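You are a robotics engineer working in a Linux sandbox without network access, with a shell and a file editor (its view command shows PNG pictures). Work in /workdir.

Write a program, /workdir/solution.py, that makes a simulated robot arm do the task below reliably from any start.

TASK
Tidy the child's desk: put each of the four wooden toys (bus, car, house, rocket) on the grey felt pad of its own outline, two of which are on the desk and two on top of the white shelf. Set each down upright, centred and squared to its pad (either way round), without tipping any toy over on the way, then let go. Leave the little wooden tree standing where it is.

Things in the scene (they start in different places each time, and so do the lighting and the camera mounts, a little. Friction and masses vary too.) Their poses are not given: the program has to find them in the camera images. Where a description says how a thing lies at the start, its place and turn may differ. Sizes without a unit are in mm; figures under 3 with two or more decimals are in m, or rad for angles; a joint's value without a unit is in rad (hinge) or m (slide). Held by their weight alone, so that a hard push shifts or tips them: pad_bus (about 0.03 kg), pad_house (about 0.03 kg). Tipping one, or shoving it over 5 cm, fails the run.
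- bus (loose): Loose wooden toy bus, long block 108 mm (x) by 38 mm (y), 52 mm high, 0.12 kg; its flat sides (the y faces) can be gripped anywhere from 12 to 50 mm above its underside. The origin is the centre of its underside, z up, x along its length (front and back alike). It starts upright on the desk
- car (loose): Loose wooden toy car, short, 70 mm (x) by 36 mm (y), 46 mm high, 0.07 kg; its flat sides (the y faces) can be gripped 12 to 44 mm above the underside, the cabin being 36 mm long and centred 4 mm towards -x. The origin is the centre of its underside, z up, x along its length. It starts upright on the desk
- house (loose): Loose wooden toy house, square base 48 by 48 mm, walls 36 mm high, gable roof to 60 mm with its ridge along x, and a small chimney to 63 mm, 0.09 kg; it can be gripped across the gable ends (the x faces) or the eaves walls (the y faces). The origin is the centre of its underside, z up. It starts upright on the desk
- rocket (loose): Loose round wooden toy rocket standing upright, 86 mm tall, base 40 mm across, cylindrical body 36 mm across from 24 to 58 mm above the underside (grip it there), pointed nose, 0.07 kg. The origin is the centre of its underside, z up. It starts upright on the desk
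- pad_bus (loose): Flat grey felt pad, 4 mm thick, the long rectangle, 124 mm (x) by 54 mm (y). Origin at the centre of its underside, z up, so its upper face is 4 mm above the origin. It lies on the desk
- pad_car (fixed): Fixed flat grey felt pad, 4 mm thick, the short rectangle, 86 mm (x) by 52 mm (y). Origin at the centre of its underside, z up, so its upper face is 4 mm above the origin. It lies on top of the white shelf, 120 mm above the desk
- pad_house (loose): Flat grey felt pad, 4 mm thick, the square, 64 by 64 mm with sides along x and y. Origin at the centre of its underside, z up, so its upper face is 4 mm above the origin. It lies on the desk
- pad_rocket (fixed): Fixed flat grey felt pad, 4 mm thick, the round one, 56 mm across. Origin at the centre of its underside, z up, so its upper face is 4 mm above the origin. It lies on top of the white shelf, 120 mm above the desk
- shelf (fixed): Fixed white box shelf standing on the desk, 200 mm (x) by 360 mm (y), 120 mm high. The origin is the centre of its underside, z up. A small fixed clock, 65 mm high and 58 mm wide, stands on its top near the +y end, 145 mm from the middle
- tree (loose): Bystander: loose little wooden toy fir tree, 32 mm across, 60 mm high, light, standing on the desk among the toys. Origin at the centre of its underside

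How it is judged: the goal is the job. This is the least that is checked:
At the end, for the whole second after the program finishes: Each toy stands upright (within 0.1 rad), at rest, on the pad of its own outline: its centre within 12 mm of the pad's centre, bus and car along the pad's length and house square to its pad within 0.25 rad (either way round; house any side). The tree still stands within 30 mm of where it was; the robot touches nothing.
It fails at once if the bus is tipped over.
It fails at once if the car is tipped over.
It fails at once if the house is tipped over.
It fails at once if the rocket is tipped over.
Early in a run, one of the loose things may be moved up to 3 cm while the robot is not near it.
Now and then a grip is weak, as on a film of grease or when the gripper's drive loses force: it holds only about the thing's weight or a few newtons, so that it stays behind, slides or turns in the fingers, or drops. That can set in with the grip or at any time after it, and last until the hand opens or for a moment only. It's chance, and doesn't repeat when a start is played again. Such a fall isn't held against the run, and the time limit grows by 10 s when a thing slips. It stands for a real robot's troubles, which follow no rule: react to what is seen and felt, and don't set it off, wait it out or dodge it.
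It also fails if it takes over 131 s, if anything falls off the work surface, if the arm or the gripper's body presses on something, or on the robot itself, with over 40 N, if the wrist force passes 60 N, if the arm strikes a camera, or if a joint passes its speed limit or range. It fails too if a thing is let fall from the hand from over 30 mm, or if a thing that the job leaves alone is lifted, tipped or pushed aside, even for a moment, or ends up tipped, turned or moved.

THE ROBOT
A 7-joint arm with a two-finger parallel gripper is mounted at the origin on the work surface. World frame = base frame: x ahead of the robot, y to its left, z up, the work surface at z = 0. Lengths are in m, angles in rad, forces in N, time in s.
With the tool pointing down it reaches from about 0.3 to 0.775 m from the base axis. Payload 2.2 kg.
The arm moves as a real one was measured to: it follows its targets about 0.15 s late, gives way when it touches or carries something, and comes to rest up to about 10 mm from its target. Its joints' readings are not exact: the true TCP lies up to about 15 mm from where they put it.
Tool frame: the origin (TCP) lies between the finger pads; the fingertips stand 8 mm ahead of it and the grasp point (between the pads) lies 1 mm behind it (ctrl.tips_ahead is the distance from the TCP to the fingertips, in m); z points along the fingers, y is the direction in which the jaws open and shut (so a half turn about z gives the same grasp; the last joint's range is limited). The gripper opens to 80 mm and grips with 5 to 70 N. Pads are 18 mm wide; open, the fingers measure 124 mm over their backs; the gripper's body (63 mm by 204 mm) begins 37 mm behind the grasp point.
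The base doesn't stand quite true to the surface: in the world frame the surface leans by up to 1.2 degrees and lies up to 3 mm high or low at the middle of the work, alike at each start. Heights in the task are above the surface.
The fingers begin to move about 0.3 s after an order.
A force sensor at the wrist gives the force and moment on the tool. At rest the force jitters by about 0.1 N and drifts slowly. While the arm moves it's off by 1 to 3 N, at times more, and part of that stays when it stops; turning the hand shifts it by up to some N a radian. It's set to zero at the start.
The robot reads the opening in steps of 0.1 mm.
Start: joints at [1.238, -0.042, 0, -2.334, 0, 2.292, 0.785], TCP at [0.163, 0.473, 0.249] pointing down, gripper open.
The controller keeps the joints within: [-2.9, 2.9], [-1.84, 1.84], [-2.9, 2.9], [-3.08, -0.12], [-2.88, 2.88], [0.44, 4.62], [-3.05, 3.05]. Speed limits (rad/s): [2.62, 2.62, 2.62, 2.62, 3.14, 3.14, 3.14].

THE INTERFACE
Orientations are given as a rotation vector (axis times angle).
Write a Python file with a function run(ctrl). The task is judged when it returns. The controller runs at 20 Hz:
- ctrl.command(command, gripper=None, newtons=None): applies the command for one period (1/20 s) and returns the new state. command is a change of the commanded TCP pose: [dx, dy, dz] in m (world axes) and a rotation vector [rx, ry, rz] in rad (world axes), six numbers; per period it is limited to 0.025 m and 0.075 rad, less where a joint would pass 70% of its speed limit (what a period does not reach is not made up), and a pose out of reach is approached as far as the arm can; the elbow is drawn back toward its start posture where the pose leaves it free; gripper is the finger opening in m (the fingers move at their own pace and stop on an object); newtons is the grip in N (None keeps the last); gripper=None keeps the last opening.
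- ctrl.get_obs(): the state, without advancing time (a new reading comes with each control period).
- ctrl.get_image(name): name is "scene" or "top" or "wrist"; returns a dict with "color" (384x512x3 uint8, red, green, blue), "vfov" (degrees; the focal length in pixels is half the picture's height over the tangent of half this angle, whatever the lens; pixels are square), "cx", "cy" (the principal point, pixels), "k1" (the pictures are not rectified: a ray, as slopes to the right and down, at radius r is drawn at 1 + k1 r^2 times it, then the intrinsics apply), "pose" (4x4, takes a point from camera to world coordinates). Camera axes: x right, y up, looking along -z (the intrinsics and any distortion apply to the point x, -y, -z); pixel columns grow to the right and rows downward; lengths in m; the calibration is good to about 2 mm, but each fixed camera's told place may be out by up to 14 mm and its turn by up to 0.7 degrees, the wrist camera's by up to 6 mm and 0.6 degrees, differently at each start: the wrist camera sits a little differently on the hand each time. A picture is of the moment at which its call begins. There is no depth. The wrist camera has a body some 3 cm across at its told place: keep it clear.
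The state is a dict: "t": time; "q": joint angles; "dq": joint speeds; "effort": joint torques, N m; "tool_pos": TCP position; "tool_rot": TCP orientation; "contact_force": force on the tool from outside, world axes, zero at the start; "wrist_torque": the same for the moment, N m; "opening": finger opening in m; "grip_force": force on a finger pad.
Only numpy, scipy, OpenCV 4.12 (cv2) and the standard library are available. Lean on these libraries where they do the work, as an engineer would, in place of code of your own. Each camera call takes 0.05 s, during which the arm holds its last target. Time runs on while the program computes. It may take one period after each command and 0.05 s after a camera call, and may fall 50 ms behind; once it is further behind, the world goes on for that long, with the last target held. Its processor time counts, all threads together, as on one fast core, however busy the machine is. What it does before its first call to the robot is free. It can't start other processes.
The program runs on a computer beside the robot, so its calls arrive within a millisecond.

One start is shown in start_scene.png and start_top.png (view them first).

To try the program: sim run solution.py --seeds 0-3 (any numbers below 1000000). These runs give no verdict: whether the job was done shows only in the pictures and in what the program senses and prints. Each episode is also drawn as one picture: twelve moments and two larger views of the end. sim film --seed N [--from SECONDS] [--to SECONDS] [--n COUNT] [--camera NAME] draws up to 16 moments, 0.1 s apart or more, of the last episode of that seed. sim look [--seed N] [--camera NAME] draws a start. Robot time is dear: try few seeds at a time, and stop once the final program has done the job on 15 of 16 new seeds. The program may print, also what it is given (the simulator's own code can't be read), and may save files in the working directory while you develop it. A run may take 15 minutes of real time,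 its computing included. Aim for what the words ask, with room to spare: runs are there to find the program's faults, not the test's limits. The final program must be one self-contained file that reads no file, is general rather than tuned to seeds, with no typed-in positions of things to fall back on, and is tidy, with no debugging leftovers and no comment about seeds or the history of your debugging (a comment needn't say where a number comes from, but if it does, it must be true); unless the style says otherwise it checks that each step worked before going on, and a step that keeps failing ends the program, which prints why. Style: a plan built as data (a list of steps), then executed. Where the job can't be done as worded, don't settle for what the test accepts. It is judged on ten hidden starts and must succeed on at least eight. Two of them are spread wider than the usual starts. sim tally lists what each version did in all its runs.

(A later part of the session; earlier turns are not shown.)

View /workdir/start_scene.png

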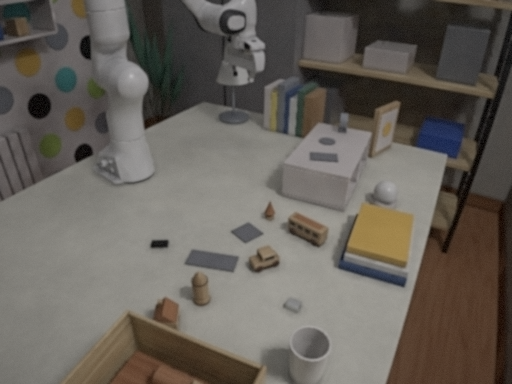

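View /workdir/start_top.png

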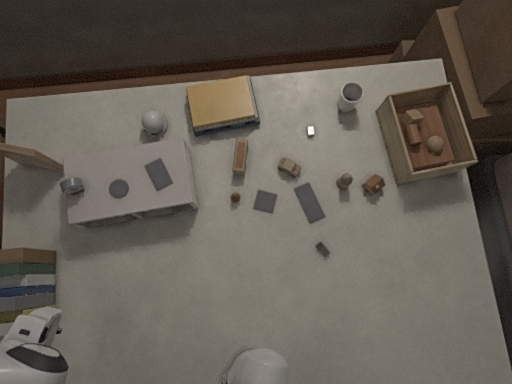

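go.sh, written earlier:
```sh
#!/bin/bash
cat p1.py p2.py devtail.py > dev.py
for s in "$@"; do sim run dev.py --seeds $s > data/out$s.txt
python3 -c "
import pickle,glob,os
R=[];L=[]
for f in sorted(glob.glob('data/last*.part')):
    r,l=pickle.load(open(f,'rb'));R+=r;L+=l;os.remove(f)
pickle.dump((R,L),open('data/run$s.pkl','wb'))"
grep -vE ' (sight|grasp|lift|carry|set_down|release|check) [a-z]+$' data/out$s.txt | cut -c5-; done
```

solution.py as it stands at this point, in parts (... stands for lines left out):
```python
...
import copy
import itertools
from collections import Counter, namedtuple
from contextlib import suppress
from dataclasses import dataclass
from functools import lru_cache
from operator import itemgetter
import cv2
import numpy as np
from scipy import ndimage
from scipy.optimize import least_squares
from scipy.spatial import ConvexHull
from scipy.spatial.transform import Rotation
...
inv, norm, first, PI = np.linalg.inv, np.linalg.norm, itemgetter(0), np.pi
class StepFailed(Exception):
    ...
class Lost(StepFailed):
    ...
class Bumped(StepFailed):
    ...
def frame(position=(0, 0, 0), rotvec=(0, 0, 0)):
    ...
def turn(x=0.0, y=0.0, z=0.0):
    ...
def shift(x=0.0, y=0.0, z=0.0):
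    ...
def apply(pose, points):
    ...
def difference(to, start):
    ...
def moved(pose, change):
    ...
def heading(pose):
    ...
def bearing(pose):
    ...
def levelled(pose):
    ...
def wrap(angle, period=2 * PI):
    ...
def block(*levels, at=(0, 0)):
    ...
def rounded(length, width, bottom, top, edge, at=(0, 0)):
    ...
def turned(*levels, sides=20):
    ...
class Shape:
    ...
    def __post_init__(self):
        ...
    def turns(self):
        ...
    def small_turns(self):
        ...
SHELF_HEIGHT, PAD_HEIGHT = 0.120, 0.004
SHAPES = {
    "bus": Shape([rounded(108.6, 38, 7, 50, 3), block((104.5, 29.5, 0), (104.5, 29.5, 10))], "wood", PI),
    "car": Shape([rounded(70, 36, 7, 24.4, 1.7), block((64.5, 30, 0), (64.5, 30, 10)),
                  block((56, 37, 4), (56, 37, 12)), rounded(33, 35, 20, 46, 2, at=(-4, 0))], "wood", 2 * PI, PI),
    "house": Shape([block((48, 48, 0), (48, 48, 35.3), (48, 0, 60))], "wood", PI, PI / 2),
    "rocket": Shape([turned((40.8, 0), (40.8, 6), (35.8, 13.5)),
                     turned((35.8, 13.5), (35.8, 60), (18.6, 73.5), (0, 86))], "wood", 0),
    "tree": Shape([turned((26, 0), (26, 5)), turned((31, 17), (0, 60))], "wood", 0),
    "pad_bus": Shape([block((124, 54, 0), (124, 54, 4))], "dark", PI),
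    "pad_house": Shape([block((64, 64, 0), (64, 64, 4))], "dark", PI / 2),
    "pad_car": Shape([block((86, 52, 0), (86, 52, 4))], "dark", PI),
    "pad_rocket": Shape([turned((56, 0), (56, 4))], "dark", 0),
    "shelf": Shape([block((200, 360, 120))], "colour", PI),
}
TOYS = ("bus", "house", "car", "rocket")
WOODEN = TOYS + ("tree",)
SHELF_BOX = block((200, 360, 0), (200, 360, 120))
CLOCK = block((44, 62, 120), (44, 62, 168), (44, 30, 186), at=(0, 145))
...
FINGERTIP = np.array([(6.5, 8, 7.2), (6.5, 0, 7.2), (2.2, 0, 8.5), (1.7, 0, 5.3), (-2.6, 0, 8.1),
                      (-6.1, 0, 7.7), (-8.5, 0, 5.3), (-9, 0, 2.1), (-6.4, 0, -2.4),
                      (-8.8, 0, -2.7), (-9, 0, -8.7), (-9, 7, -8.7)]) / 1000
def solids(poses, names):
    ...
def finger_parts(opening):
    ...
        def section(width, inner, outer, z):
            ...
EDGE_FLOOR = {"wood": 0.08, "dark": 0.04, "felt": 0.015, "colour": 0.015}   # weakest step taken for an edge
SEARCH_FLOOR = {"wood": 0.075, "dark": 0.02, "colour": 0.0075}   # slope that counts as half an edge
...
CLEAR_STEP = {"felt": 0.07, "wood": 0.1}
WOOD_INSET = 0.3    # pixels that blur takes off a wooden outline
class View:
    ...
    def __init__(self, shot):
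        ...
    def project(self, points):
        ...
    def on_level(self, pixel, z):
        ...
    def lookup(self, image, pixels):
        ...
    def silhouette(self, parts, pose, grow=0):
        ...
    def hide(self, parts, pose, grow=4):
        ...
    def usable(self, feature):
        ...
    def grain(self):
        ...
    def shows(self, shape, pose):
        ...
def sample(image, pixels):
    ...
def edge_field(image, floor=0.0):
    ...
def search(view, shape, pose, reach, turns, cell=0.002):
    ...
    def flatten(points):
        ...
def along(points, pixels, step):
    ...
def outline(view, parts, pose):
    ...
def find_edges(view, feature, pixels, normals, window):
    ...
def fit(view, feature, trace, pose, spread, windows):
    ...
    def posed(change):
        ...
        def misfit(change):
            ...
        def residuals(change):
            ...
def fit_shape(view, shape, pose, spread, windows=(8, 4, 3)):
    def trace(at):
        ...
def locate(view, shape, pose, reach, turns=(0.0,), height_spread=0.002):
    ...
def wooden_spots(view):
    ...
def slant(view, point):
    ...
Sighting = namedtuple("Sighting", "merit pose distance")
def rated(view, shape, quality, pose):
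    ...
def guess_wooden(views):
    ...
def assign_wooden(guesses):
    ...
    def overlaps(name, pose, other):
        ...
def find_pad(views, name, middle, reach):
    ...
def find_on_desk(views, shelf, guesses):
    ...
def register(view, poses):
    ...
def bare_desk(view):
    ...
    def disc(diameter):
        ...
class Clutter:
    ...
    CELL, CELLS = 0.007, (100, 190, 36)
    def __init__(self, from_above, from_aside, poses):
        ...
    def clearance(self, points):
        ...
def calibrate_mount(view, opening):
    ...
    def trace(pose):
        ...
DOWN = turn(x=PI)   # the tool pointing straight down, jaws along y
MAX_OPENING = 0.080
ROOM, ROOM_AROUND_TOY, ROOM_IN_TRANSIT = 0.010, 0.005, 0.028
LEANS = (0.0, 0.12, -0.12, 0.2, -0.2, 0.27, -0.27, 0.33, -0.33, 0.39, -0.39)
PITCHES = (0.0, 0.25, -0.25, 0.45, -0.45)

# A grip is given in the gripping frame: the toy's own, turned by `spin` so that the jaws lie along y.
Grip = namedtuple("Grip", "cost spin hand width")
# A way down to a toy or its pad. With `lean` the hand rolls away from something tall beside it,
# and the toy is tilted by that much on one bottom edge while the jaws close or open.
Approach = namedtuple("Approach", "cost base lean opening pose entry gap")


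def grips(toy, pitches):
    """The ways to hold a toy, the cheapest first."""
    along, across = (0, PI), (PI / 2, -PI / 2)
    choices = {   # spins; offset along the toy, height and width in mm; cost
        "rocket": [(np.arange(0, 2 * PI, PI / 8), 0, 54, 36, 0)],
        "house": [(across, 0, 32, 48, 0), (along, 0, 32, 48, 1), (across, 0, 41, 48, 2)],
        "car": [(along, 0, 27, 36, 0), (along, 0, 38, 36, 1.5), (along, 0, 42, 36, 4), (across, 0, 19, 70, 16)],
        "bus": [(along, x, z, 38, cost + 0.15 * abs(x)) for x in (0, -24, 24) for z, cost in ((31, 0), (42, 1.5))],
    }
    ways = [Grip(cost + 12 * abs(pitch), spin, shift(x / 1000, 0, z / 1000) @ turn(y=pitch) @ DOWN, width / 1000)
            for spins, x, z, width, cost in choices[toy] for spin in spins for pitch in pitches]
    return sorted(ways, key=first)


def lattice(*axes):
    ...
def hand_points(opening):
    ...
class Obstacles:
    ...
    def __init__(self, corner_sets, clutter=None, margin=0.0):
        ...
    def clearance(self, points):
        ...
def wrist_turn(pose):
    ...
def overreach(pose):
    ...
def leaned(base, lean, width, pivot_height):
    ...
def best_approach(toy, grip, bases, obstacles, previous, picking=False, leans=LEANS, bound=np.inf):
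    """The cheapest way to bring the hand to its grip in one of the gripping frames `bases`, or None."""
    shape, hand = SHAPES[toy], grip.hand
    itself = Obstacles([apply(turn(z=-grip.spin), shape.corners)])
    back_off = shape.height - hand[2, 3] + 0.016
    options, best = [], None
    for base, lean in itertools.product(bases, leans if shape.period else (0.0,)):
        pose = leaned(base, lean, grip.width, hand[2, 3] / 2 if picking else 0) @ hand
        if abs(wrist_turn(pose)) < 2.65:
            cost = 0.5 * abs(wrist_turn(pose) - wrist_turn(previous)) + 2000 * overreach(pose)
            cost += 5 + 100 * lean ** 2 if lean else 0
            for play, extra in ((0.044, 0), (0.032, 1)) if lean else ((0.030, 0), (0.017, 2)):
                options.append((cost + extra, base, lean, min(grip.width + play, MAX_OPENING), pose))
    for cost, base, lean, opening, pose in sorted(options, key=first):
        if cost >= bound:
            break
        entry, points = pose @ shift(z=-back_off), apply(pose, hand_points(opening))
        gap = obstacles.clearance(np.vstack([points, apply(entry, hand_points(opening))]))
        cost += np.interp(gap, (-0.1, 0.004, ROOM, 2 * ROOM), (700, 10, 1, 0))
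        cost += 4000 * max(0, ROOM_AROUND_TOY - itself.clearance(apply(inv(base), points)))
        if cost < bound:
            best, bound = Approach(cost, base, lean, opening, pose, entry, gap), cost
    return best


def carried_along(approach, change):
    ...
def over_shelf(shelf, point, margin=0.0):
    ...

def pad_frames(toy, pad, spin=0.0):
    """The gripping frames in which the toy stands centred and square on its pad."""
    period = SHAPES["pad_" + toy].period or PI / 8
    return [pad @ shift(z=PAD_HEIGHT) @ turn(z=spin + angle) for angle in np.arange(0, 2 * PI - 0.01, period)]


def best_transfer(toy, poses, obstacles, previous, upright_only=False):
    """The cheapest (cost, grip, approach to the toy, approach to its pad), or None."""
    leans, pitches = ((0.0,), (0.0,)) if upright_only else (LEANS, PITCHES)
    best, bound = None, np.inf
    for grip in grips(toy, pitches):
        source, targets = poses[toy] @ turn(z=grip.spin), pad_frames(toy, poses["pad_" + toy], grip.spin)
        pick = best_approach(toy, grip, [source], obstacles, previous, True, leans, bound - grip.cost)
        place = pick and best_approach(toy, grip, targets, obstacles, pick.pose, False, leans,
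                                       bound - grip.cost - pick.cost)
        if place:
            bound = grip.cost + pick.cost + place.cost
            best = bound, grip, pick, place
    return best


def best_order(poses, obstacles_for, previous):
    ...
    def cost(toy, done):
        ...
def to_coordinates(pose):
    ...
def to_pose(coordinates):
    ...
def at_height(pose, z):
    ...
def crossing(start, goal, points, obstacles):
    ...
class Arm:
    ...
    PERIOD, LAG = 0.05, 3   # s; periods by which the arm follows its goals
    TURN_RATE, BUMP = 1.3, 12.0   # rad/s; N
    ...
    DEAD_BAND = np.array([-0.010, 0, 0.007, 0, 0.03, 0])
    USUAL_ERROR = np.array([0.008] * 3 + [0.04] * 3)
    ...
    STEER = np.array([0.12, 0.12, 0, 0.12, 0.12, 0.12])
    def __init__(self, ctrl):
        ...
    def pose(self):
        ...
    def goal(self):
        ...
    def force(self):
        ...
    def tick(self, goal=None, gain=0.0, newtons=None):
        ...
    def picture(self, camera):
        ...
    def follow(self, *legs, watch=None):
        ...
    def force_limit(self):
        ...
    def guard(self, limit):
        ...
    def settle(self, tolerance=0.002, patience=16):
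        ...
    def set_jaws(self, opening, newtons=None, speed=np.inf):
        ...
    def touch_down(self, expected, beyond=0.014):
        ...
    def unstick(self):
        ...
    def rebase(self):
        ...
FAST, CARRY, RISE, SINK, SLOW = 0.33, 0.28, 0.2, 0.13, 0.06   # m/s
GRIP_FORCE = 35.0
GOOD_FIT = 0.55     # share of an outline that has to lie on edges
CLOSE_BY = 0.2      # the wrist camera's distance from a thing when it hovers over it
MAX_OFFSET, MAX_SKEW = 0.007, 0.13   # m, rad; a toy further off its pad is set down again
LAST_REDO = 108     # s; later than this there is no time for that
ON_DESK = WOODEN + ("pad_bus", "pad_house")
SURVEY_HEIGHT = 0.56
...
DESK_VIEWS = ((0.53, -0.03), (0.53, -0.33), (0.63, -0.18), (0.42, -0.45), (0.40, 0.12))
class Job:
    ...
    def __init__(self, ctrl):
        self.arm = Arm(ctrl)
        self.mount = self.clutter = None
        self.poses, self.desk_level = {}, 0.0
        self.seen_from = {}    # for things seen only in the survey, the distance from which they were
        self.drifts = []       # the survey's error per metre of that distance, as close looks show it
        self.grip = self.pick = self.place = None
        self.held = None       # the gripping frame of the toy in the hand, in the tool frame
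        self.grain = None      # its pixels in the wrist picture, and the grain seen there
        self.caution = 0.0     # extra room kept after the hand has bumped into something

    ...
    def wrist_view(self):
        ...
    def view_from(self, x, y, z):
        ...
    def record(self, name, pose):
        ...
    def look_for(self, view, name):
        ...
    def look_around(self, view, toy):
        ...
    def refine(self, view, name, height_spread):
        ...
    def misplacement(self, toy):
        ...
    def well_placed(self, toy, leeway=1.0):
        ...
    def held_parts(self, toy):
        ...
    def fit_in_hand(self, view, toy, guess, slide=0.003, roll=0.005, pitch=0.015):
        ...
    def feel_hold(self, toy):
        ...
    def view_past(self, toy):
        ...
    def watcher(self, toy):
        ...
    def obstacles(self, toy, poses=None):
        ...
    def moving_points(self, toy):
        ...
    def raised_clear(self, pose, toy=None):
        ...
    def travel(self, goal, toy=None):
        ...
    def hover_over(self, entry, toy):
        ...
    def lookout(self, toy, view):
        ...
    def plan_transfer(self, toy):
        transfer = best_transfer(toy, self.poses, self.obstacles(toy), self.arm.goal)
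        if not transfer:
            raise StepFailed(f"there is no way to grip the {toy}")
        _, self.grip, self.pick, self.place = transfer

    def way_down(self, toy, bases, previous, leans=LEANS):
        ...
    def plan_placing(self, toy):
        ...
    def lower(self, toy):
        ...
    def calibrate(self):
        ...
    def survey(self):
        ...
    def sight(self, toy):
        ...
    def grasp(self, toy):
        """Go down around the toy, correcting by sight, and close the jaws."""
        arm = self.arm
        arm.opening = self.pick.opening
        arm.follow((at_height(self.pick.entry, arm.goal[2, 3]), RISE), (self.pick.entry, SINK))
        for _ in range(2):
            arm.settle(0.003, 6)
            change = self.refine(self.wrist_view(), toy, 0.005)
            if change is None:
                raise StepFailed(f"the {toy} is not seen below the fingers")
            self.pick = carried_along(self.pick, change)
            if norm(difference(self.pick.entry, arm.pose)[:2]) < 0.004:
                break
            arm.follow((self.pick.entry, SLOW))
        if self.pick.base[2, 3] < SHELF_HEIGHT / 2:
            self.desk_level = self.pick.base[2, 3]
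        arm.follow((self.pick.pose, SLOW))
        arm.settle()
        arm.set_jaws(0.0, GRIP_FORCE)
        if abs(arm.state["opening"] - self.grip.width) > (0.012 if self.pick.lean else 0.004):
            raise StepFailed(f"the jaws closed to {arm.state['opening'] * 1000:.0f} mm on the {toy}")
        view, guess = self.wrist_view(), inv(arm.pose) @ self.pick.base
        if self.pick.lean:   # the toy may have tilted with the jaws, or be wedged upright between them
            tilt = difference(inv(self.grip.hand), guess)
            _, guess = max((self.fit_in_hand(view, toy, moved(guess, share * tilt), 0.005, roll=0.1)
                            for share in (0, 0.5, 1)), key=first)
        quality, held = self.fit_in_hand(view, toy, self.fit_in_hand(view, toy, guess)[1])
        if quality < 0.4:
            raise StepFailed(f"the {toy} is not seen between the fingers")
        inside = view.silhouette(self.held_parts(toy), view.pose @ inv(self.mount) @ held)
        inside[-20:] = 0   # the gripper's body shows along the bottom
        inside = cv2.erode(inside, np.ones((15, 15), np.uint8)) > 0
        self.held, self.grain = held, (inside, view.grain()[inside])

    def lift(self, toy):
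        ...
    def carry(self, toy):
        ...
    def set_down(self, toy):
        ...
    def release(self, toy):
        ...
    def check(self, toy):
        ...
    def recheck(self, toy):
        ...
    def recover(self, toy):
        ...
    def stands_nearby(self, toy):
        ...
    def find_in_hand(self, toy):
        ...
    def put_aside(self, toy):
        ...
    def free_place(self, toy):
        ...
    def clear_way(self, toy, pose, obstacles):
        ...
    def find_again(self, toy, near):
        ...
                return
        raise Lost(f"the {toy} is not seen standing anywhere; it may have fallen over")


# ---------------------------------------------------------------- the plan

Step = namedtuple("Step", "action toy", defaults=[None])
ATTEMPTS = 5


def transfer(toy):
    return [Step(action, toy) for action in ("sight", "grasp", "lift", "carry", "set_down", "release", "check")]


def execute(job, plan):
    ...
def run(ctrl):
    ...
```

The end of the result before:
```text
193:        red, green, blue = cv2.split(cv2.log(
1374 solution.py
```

```bash
cd /workdir && md5sum solution.py && sim run solution.py --seeds 200-203 | tee data/final_a.txt
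```

```text
2a735b92bc8786dab7799b5530d08faf  solution.py
seed 200: ran (70.93 s, 2.83 s of it while the program computed)
  peaks (forces smoothed over 0.04 s; joint_speed as a share of its limit): {'wrist_N': 5.24, 'joint_speed': 0.51}
  printed:
    24 s: the house stands 3.0 mm and 0.00 rad off its pad
    40 s: the car stands 4.5 mm and 0.00 rad off its pad
    54 s: the rocket stands 1.2 mm and 0.00 rad off its pad
    68 s: the bus stands 0.7 mm and 0.00 rad off its pad
    70 s: the house stands 1.8 mm and 0.00 rad off its pad
    All four toys stand on their pads.
seed 201: ran (76.49 s, 2.94 s of it while the program computed)
  peaks (forces smoothed over 0.04 s; joint_speed as a share of its limit): {'wrist_N': 4.93, 'joint_speed': 0.53}
  printed:
    23 s: the bus stands 0.2 mm and 0.01 rad off its pad
    40 s: the house stands 1.8 mm and 0.02 rad off its pad
    54 s: the car stands 2.6 mm and 0.00 rad off its pad
    71 s: the rocket stands 2.1 mm and 0.00 rad off its pad
    74 s: the bus stands 2.6 mm and 0.01 rad off its pad
    75 s: the house stands 2.0 mm and 0.00 rad off its pad
    All four toys stand on their pads.
seed 202: ran (92.89 s, 2.84 s of it while the program computed)
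  peaks (forces smoothed over 0.04 s; joint_speed as a share of its limit): {'wrist_N': 5.36, 'joint_speed': 0.64}
  printed:
    23 s: the bus stands 3.0 mm and 0.01 rad off its pad
    29 s: lift failed: the grip on the house went weak
    48 s: the house stands 2.9 mm and 0.00 rad off its pad
    55 s: lift failed: the grip on the car went weak
    73 s: the car stands 1.2 mm and 0.02 rad off its pad
    89 s: the rocket stands 1.5 mm and 0.00 rad off its pad
    92 s: the bus stands 3.0 mm and 0.00 rad off its pad
    All four toys stand on their pads.
seed 203: ran (94.74 s, 5.19 s of it while the program computed)
  peaks (forces smoothed over 0.04 s; joint_speed as a share of its limit): {'wrist_N': 22.51, 'joint_speed': 0.68}
  printed:
    24 s: the bus stands 0.6 mm and 0.02 rad off its pad
    40 s: the house stands 1.5 mm and 0.02 rad off its pad
    48 s: grasp failed: the jaws closed to 56 mm on the car
    58 s: grasp failed: the jaws closed to 55 mm on the car
    69 s: grasp failed: the jaws closed to 55 mm on the car
    79 s: grasp failed: the jaws closed to 55 mm on the car
    90 s: lift failed: the car slid out of the fingers
    Stopping after 5 failures: the car slid out of the fingers
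seed 200 drawn, picture: /workdir/pics/film_28_200.png
seed 201 drawn, picture: /workdir/pics/film_28_201.png
seed 202 drawn, picture: /workdir/pics/film_28_202.png
seed 203 drawn, picture: /workdir/pics/film_28_203.png
4 run
```

View /workdir/pics/film_28_203.png

```bash
cd /workdir && sim film --seed 203 --from 42 --to 50 --n 16 --camera wrist; sim tally | tail -3
```

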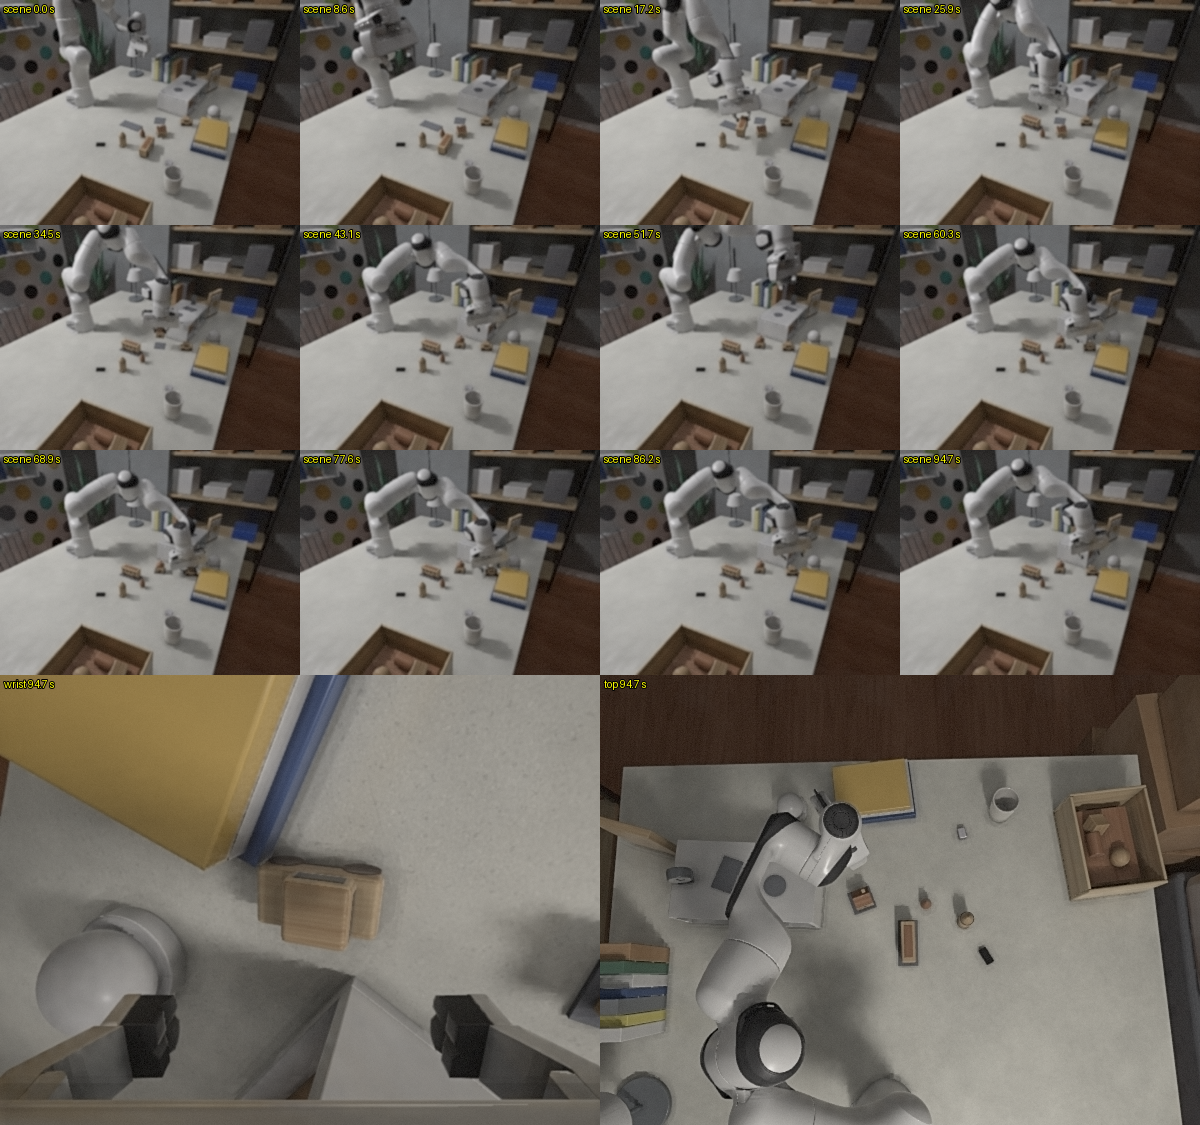

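```text
picture: /workdir/pics/part_3_203.png
version 9, dev.py: 3 runs, on seeds 21,39-40; peak wrist force 6 N, highest fall 0 mm, largest shift of a thing to be left alone 0 mm
version 10, devi.py: 1 runs, on seeds 53; peak wrist force 5 N, highest fall 6 mm, largest shift of a thing to be left alone 0 mm
version 11, solution.py as it stands: 4 runs, on seeds 200-203; peak wrist force 22 N, highest fall 0 mm, largest shift of a thing to be left alone 0 mm
```

View /workdir/pics/part_3_203.png

```bash
cd /workdir && cat >> devtail.py <<'EOF'
_plan = Job.plan_transfer
def _pt(self, toy):
    pickle.dump((toy, self.poses, self.clutter.gaps.astype(np.float16), self.clutter.origin, self.arm.goal), open('data/plan_%s.pkl' % toy, 'wb'))
    _plan(self, toy)
Job.plan_transfer = _pt
EOF
sed 's/^ATTEMPTS = 5/ATTEMPTS = 1/' src.py | cat - devtail.py > devi.py; sim run devi.py --seeds 203 > data/out203.txt; python3 -c "
import pickle,glob,os
R=[];L=[]
for f in sorted(glob.glob('data/last*.part')):
    r,l=pickle.load(open(f,'rb'));R+=r;L+=l;os.remove(f)
pickle.dump((R,L),open('data/run203.pkl','wb'))"; cp data/plan_car.pkl data/plan203.pkl; sed -n '/sight car/,$p' data/out203.txt | cut -c1-200
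```

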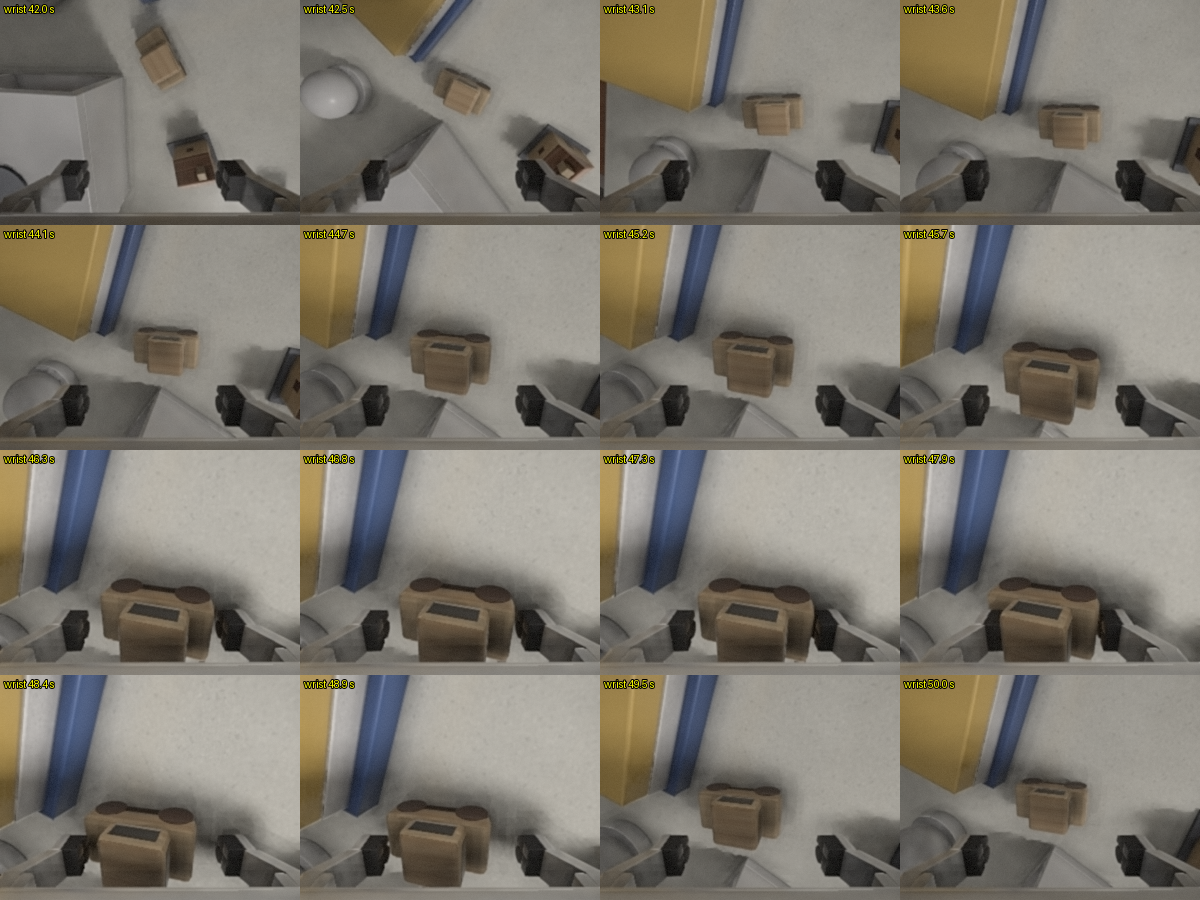

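```text
    39.9 sight car
    40.0   plan car 32.1 spin -1.57 [ 0. 19.  0.] [(14.9, 0.27, 0.08, 0.01), (1.1, 0.0, 0.08, 0.018)]
    43.5   update car 0.82 [-5.8 -2.1  0.8  0.3  2.6 25.1]
    43.7   plan car 31.0 spin -1.57 [ 0. 19.  0.] [(13.9, 0.27, 0.08, 0.01), (1.1, 0.0, 0.08, 0.018)]
    43.7 grasp car
    45.0   refine car 0.65 [ 0.3  1.5 -0.7  1.8 -1.   3.7]
    46.9   at grasp [-2.  -0.8  0.1  4.1 -0.5  0.8]
    48 s: grasp failed: the jaws closed to 56 mm on the car
    Stopping after 1 failures: the jaws closed to 56 mm on the car
    47.6 worst (39, 18.0)
    END 47.6083
seed 203 drawn, picture: /workdir/pics/film_29_203.png
1 run
```

```bash
cd /workdir && cat > t7.py <<'EOF'
import pickle,sys,numpy as np
import solution as S
from solution import *
np.set_printoptions(precision=3,suppress=True,linewidth=200)
toy,poses,gaps,origin,goal=pickle.load(open(sys.argv[1],'rb'))
c=Clutter.__new__(Clutter); c.gaps=gaps.astype(float); c.origin=origin
j=Job.__new__(Job); j.poses=poses; j.clutter=c; j.caution=0
ob=j.obstacles(toy)
for n,p in poses.items(): print(n,p[:3,3],round(heading(p),2))
rows=[]
for g in grips(toy,PITCHES):
    a=best_approach(toy,g,[poses[toy]@turn(z=g.spin)],ob,goal,True)
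    if a:
        pts=np.vstack([apply(a.pose,hand_points(a.opening)),apply(a.entry,hand_points(a.opening))])
        j2=Obstacles([apply(poses['shelf'],SHELF_BOX)])
        rows.append((round(g.cost+a.cost,1),round(g.spin,2),to_coordinates(g.hand)[[2,4]],a.lean,a.opening,round(a.gap,3),'clut',round(c.clearance(pts),3),'shelf',round(j2.clearance(pts),3),'reach',round(overreach(a.pose),3),'j7',round(wrist_turn(a.pose),2)))
for r in sorted(rows,key=first)[:25]: print(*r)
import cv2
h=(gaps<0).sum(2)*7
im=cv2.applyColorMap(np.clip(h*1.5,0,255).astype(np.uint8),cv2.COLORMAP_JET); im=cv2.resize(im,None,fx=6,fy=6,interpolation=0)
for cs,p in solids(poses,SHAPES):
    q=(apply(p,cs)[:,:2]-origin[:2])/0.007*6+3
    cv2.polylines(im,[cv2.convexHull(q[:,::-1].astype(np.int32))],True,(255,255,255),1)
cv2.imwrite('v.png',im[::-1,::-1])
EOF
OPENBLAS_NUM_THREADS=1 python3 t7.py data/plan203.pkl
```

View /workdir/v.png

```text
shelf [0.581 0.341 0.01 ] -0.06
pad_car [0.599 0.382 0.133] 2.77
pad_rocket [0.568 0.263 0.134] -0.0
bus [ 0.421 -0.072  0.009] 3.14
house [0.542 0.048 0.007] 1.91
car [0.685 0.092 0.003] 0.48
rocket [ 0.466 -0.229  0.002] 0.0
tree [ 0.518 -0.127 -0.001] 0.0
pad_bus [ 0.42  -0.073  0.003] -0.01
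pad_house [0.54  0.048 0.002] 0.35
29.9 -1.57 [0.019 0.   ] 0.27 0.08 0.01 clut 0.013 shelf 0.023 reach 0.0 j7 2.01
41.8 -1.57 [0.019 0.25 ] 0.33 0.08 0.007 clut 0.007 shelf 0.033 reach 0.0 j7 1.93
45.1 -1.57 [ 0.019 -0.25 ] 0.33 0.08 0.005 clut 0.03 shelf 0.005 reach 0.0 j7 2.09
45.4 1.57 [ 0.019 -0.25 ] -0.33 0.08 0.005 clut 0.007 shelf 0.005 reach 0.0 j7 -1.22
45.8 0 [ 0.042 -0.45 ] 0.39 0.07999999999999999 0.003 clut 0.019 shelf 0.003 reach 0.0 j7 0.61
47.4 3.14 [0.042 0.45 ] -0.39 0.07999999999999999 0.003 clut 0.019 shelf 0.003 reach 0.0 j7 -2.53
52.5 -1.57 [0.019 0.45 ] 0.39 0.08 0.005 clut 0.005 shelf 0.04 reach 0.0 j7 1.83
54.0 1.57 [ 0.019 -0.45 ] -0.39 0.08 0.005 clut 0.005 shelf 0.027 reach 0.0 j7 -1.32
65.8 0 [ 0.038 -0.45 ] 0.39 0.07999999999999999 -0.0 clut 0.02 shelf -0.0 reach 0.0 j7 0.61
67.3 3.14 [0.038 0.45 ] -0.39 0.07999999999999999 -0.0 clut 0.02 shelf -0.0 reach 0.0 j7 -2.53
72.2 0 [ 0.042 -0.25 ] 0.39 0.07999999999999999 -0.001 clut 0.014 shelf -0.001 reach 0.0 j7 0.52
73.8 3.14 [0.042 0.25 ] -0.39 0.07999999999999999 -0.001 clut 0.014 shelf -0.001 reach 0.0 j7 -2.62
74.0 0 [ 0.038 -0.25 ] 0.39 0.07999999999999999 -0.002 clut 0.014 shelf -0.002 reach 0.0 j7 0.53
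75.6 3.14 [0.038 0.25 ] -0.39 0.07999999999999999 -0.002 clut 0.014 shelf -0.002 reach 0.0 j7 -2.62
84.4 0 [ 0.027 -0.25 ] 0.39 0.07999999999999999 -0.004 clut 0.006 shelf -0.004 reach 0.0 j7 0.53
86.0 3.14 [0.027 0.25 ] -0.39 0.07999999999999999 -0.004 clut 0.014 shelf -0.004 reach 0.0 j7 -2.61
91.6 0 [ 0.027 -0.45 ] 0.39 0.07999999999999999 -0.004 clut 0.017 shelf -0.004 reach 0.0 j7 0.61
93.1 3.14 [0.027 0.45 ] -0.39 0.07999999999999999 -0.004 clut 0.021 shelf -0.004 reach 0.0 j7 -2.53
105.7 0 [0.038 0.   ] 0.33 0.07999999999999999 -0.008 clut -0.007 shelf -0.008 reach 0.0 j7 0.43
106.0 0 [0.042 0.   ] 0.33 0.07999999999999999 -0.007 clut -0.006 shelf -0.007 reach 0.0 j7 0.43
110.7 0 [0.027 0.   ] 0.33 0.07999999999999999 -0.009 clut -0.009 shelf -0.009 reach 0.0 j7 0.43
146.7 1.57 [0.019 0.   ] -0.39 0.08 -0.011 clut 0.024 shelf -0.011 reach 0.0 j7 -1.13
179.9 0 [0.042 0.25 ] 0.2 0.07999999999999999 -0.019 clut -0.019 shelf -0.019 reach 0.0 j7 0.38
186.8 0 [0.038 0.25 ] 0.2 0.07999999999999999 -0.02 clut -0.02 shelf -0.019 reach 0.0 j7 0.38
189.5 -1.57 [ 0.019 -0.45 ] 0.33 0.08 -0.017 clut 0.034 shelf -0.017 reach 0.0 j7 2.16
```

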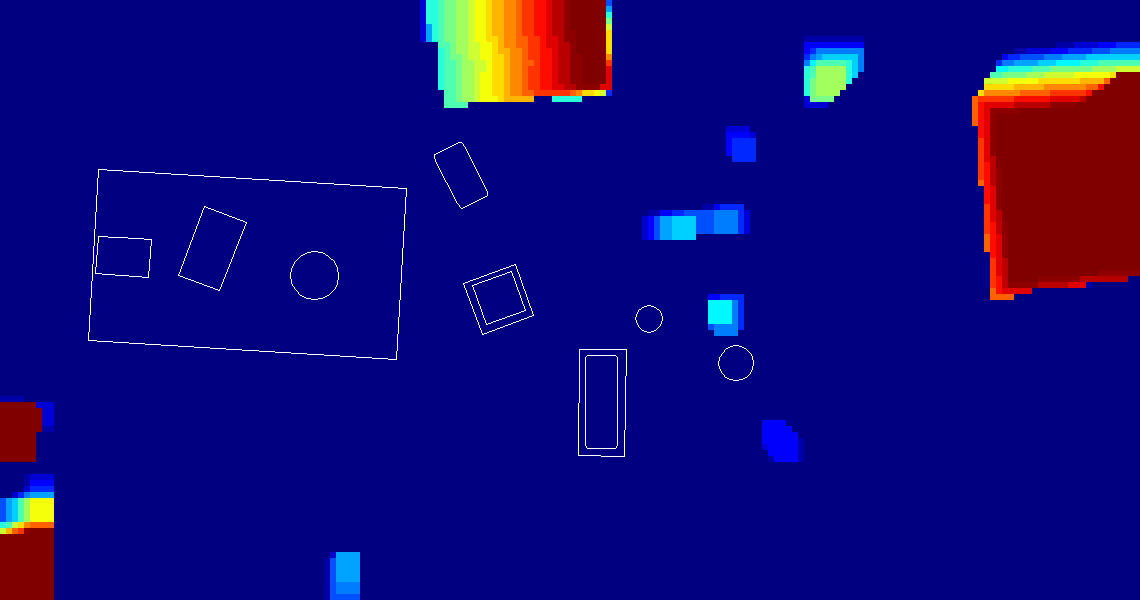

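```bash
cd /workdir && python3 - <<'EOF'
s=open('src.py').read()
def rep(a,b):
    global s
    assert s.count(a)==1,(a,s.count(a))
    s=s.replace(a,b)
rep('''Grip = namedtuple("Grip", "cost spin hand width")''','''Grip = namedtuple("Grip", "cost spin hand width may_lean")''')
rep('''    choices = {   # spins; offset along the toy, height and width in mm; cost''','''    choices = {   # spins; offset along the toy, height and width in mm; cost''')
rep('''(along, 0, 42, 36, 4), (across, 0, 19, 70, 16)],''','''(along, 0, 42, 36, 4), (across, -4, 41, 35, 7)],''')
rep('''    ways = [Grip(cost + 12 * abs(pitch), spin, shift(x / 1000, 0, z / 1000) @ turn(y=pitch) @ DOWN, width / 1000)
            for spins, x, z, width, cost in choices[toy] for spin in spins for pitch in pitches]
    return sorted(ways, key=first)
''','''    ways = []
    for (spins, x, z, width, cost), pitch in itertools.product(choices[toy], pitches):
        may_lean = toy == "bus" or toy == "house" or spins is along   # only flat sides that reach the ground
        for spin in spins:
            hand = shift(*apply(turn(z=-spin), (x / 1000, 0, z / 1000))) @ turn(y=pitch) @ DOWN
            ways.append(Grip(cost + 12 * abs(pitch), spin, hand, width / 1000, may_lean))
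    return sorted(ways, key=first)
'''.replace('toy == "bus" or toy == "house" or spins is along','toy == "house" or spins is along'))
rep('''    itself = Obstacles([apply(turn(z=-grip.spin), shape.corners)])''','''    itself = Obstacles([apply(turn(z=-grip.spin), part) for part in shape.parts])''')
rep('''leans if shape.period else (0.0,)):''','''leans if grip.may_lean else (0.0,)):''')
rep('''def best_transfer(toy, poses, obstacles, previous, upright_only=False):
    """The cheapest (cost, grip, approach to the toy, approach to its pad), or None."""
''','''def best_transfer(toy, poses, obstacles, previous, missed=(), upright_only=False):
    """The cheapest (cost, grip, approach to the toy, approach to its pad), or None.

    Grips on the same faces as one that has missed cost more.
    """
''')
rep('''    for grip in grips(toy, pitches):
        source,''','''    for grip in grips(toy, pitches):
        grip = grip._replace(cost=grip.cost + 10 * sum(abs(wrap(grip.spin - miss.spin, PI)) < 0.1 for miss in missed))
        source,''')
rep('''self.obstacles(toy), self.arm.goal)
        if not transfer''','''self.obstacles(toy), self.arm.goal, self.missed[toy])
        if not transfer''')
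rep('''        self.caution = 0.0 ''','''        self.missed = {toy: [] for toy in TOYS}   # grips in which the jaws did not close as they should
        self.caution = 0.0 ''')
rep('''            raise StepFailed(f"the jaws closed to''','''            self.missed[toy].append(self.grip)
            raise StepFailed(f"the jaws closed to''')
open('src.py','w').write(s)
EOF
./go.sh; OPENBLAS_NUM_THREADS=1 python3 t7.py data/plan203.pkl | sed -n 11,20p
```

```text
13.3 -1.57 [0.041 0.   ] 0.0 0.065 0.006 clut 0.006 shelf 0.024 reach 0.0 j7 2.01
15.7 -1.57 [ 0.041 -0.25 ] 0.0 0.065 0.007 clut 0.016 shelf 0.007 reach 0.0 j7 2.01
45.8 0 [ 0.042 -0.45 ] 0.39 0.07999999999999999 0.003 clut 0.019 shelf 0.003 reach 0.0 j7 0.61
47.4 3.14 [0.042 0.45 ] -0.39 0.07999999999999999 0.003 clut 0.019 shelf 0.003 reach 0.0 j7 -2.53
65.8 0 [ 0.038 -0.45 ] 0.39 0.07999999999999999 -0.0 clut 0.02 shelf -0.0 reach 0.0 j7 0.61
67.3 3.14 [0.038 0.45 ] -0.39 0.07999999999999999 -0.0 clut 0.02 shelf -0.0 reach 0.0 j7 -2.53
72.2 0 [ 0.042 -0.25 ] 0.39 0.07999999999999999 -0.001 clut 0.014 shelf -0.001 reach 0.0 j7 0.52
73.8 3.14 [0.042 0.25 ] -0.39 0.07999999999999999 -0.001 clut 0.014 shelf -0.001 reach 0.0 j7 -2.62
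74.0 0 [ 0.038 -0.25 ] 0.39 0.07999999999999999 -0.002 clut 0.014 shelf -0.002 reach 0.0 j7 0.53
75.6 3.14 [0.038 0.25 ] -0.39 0.07999999999999999 -0.002 clut 0.014 shelf -0.002 reach 0.0 j7 -2.62
```

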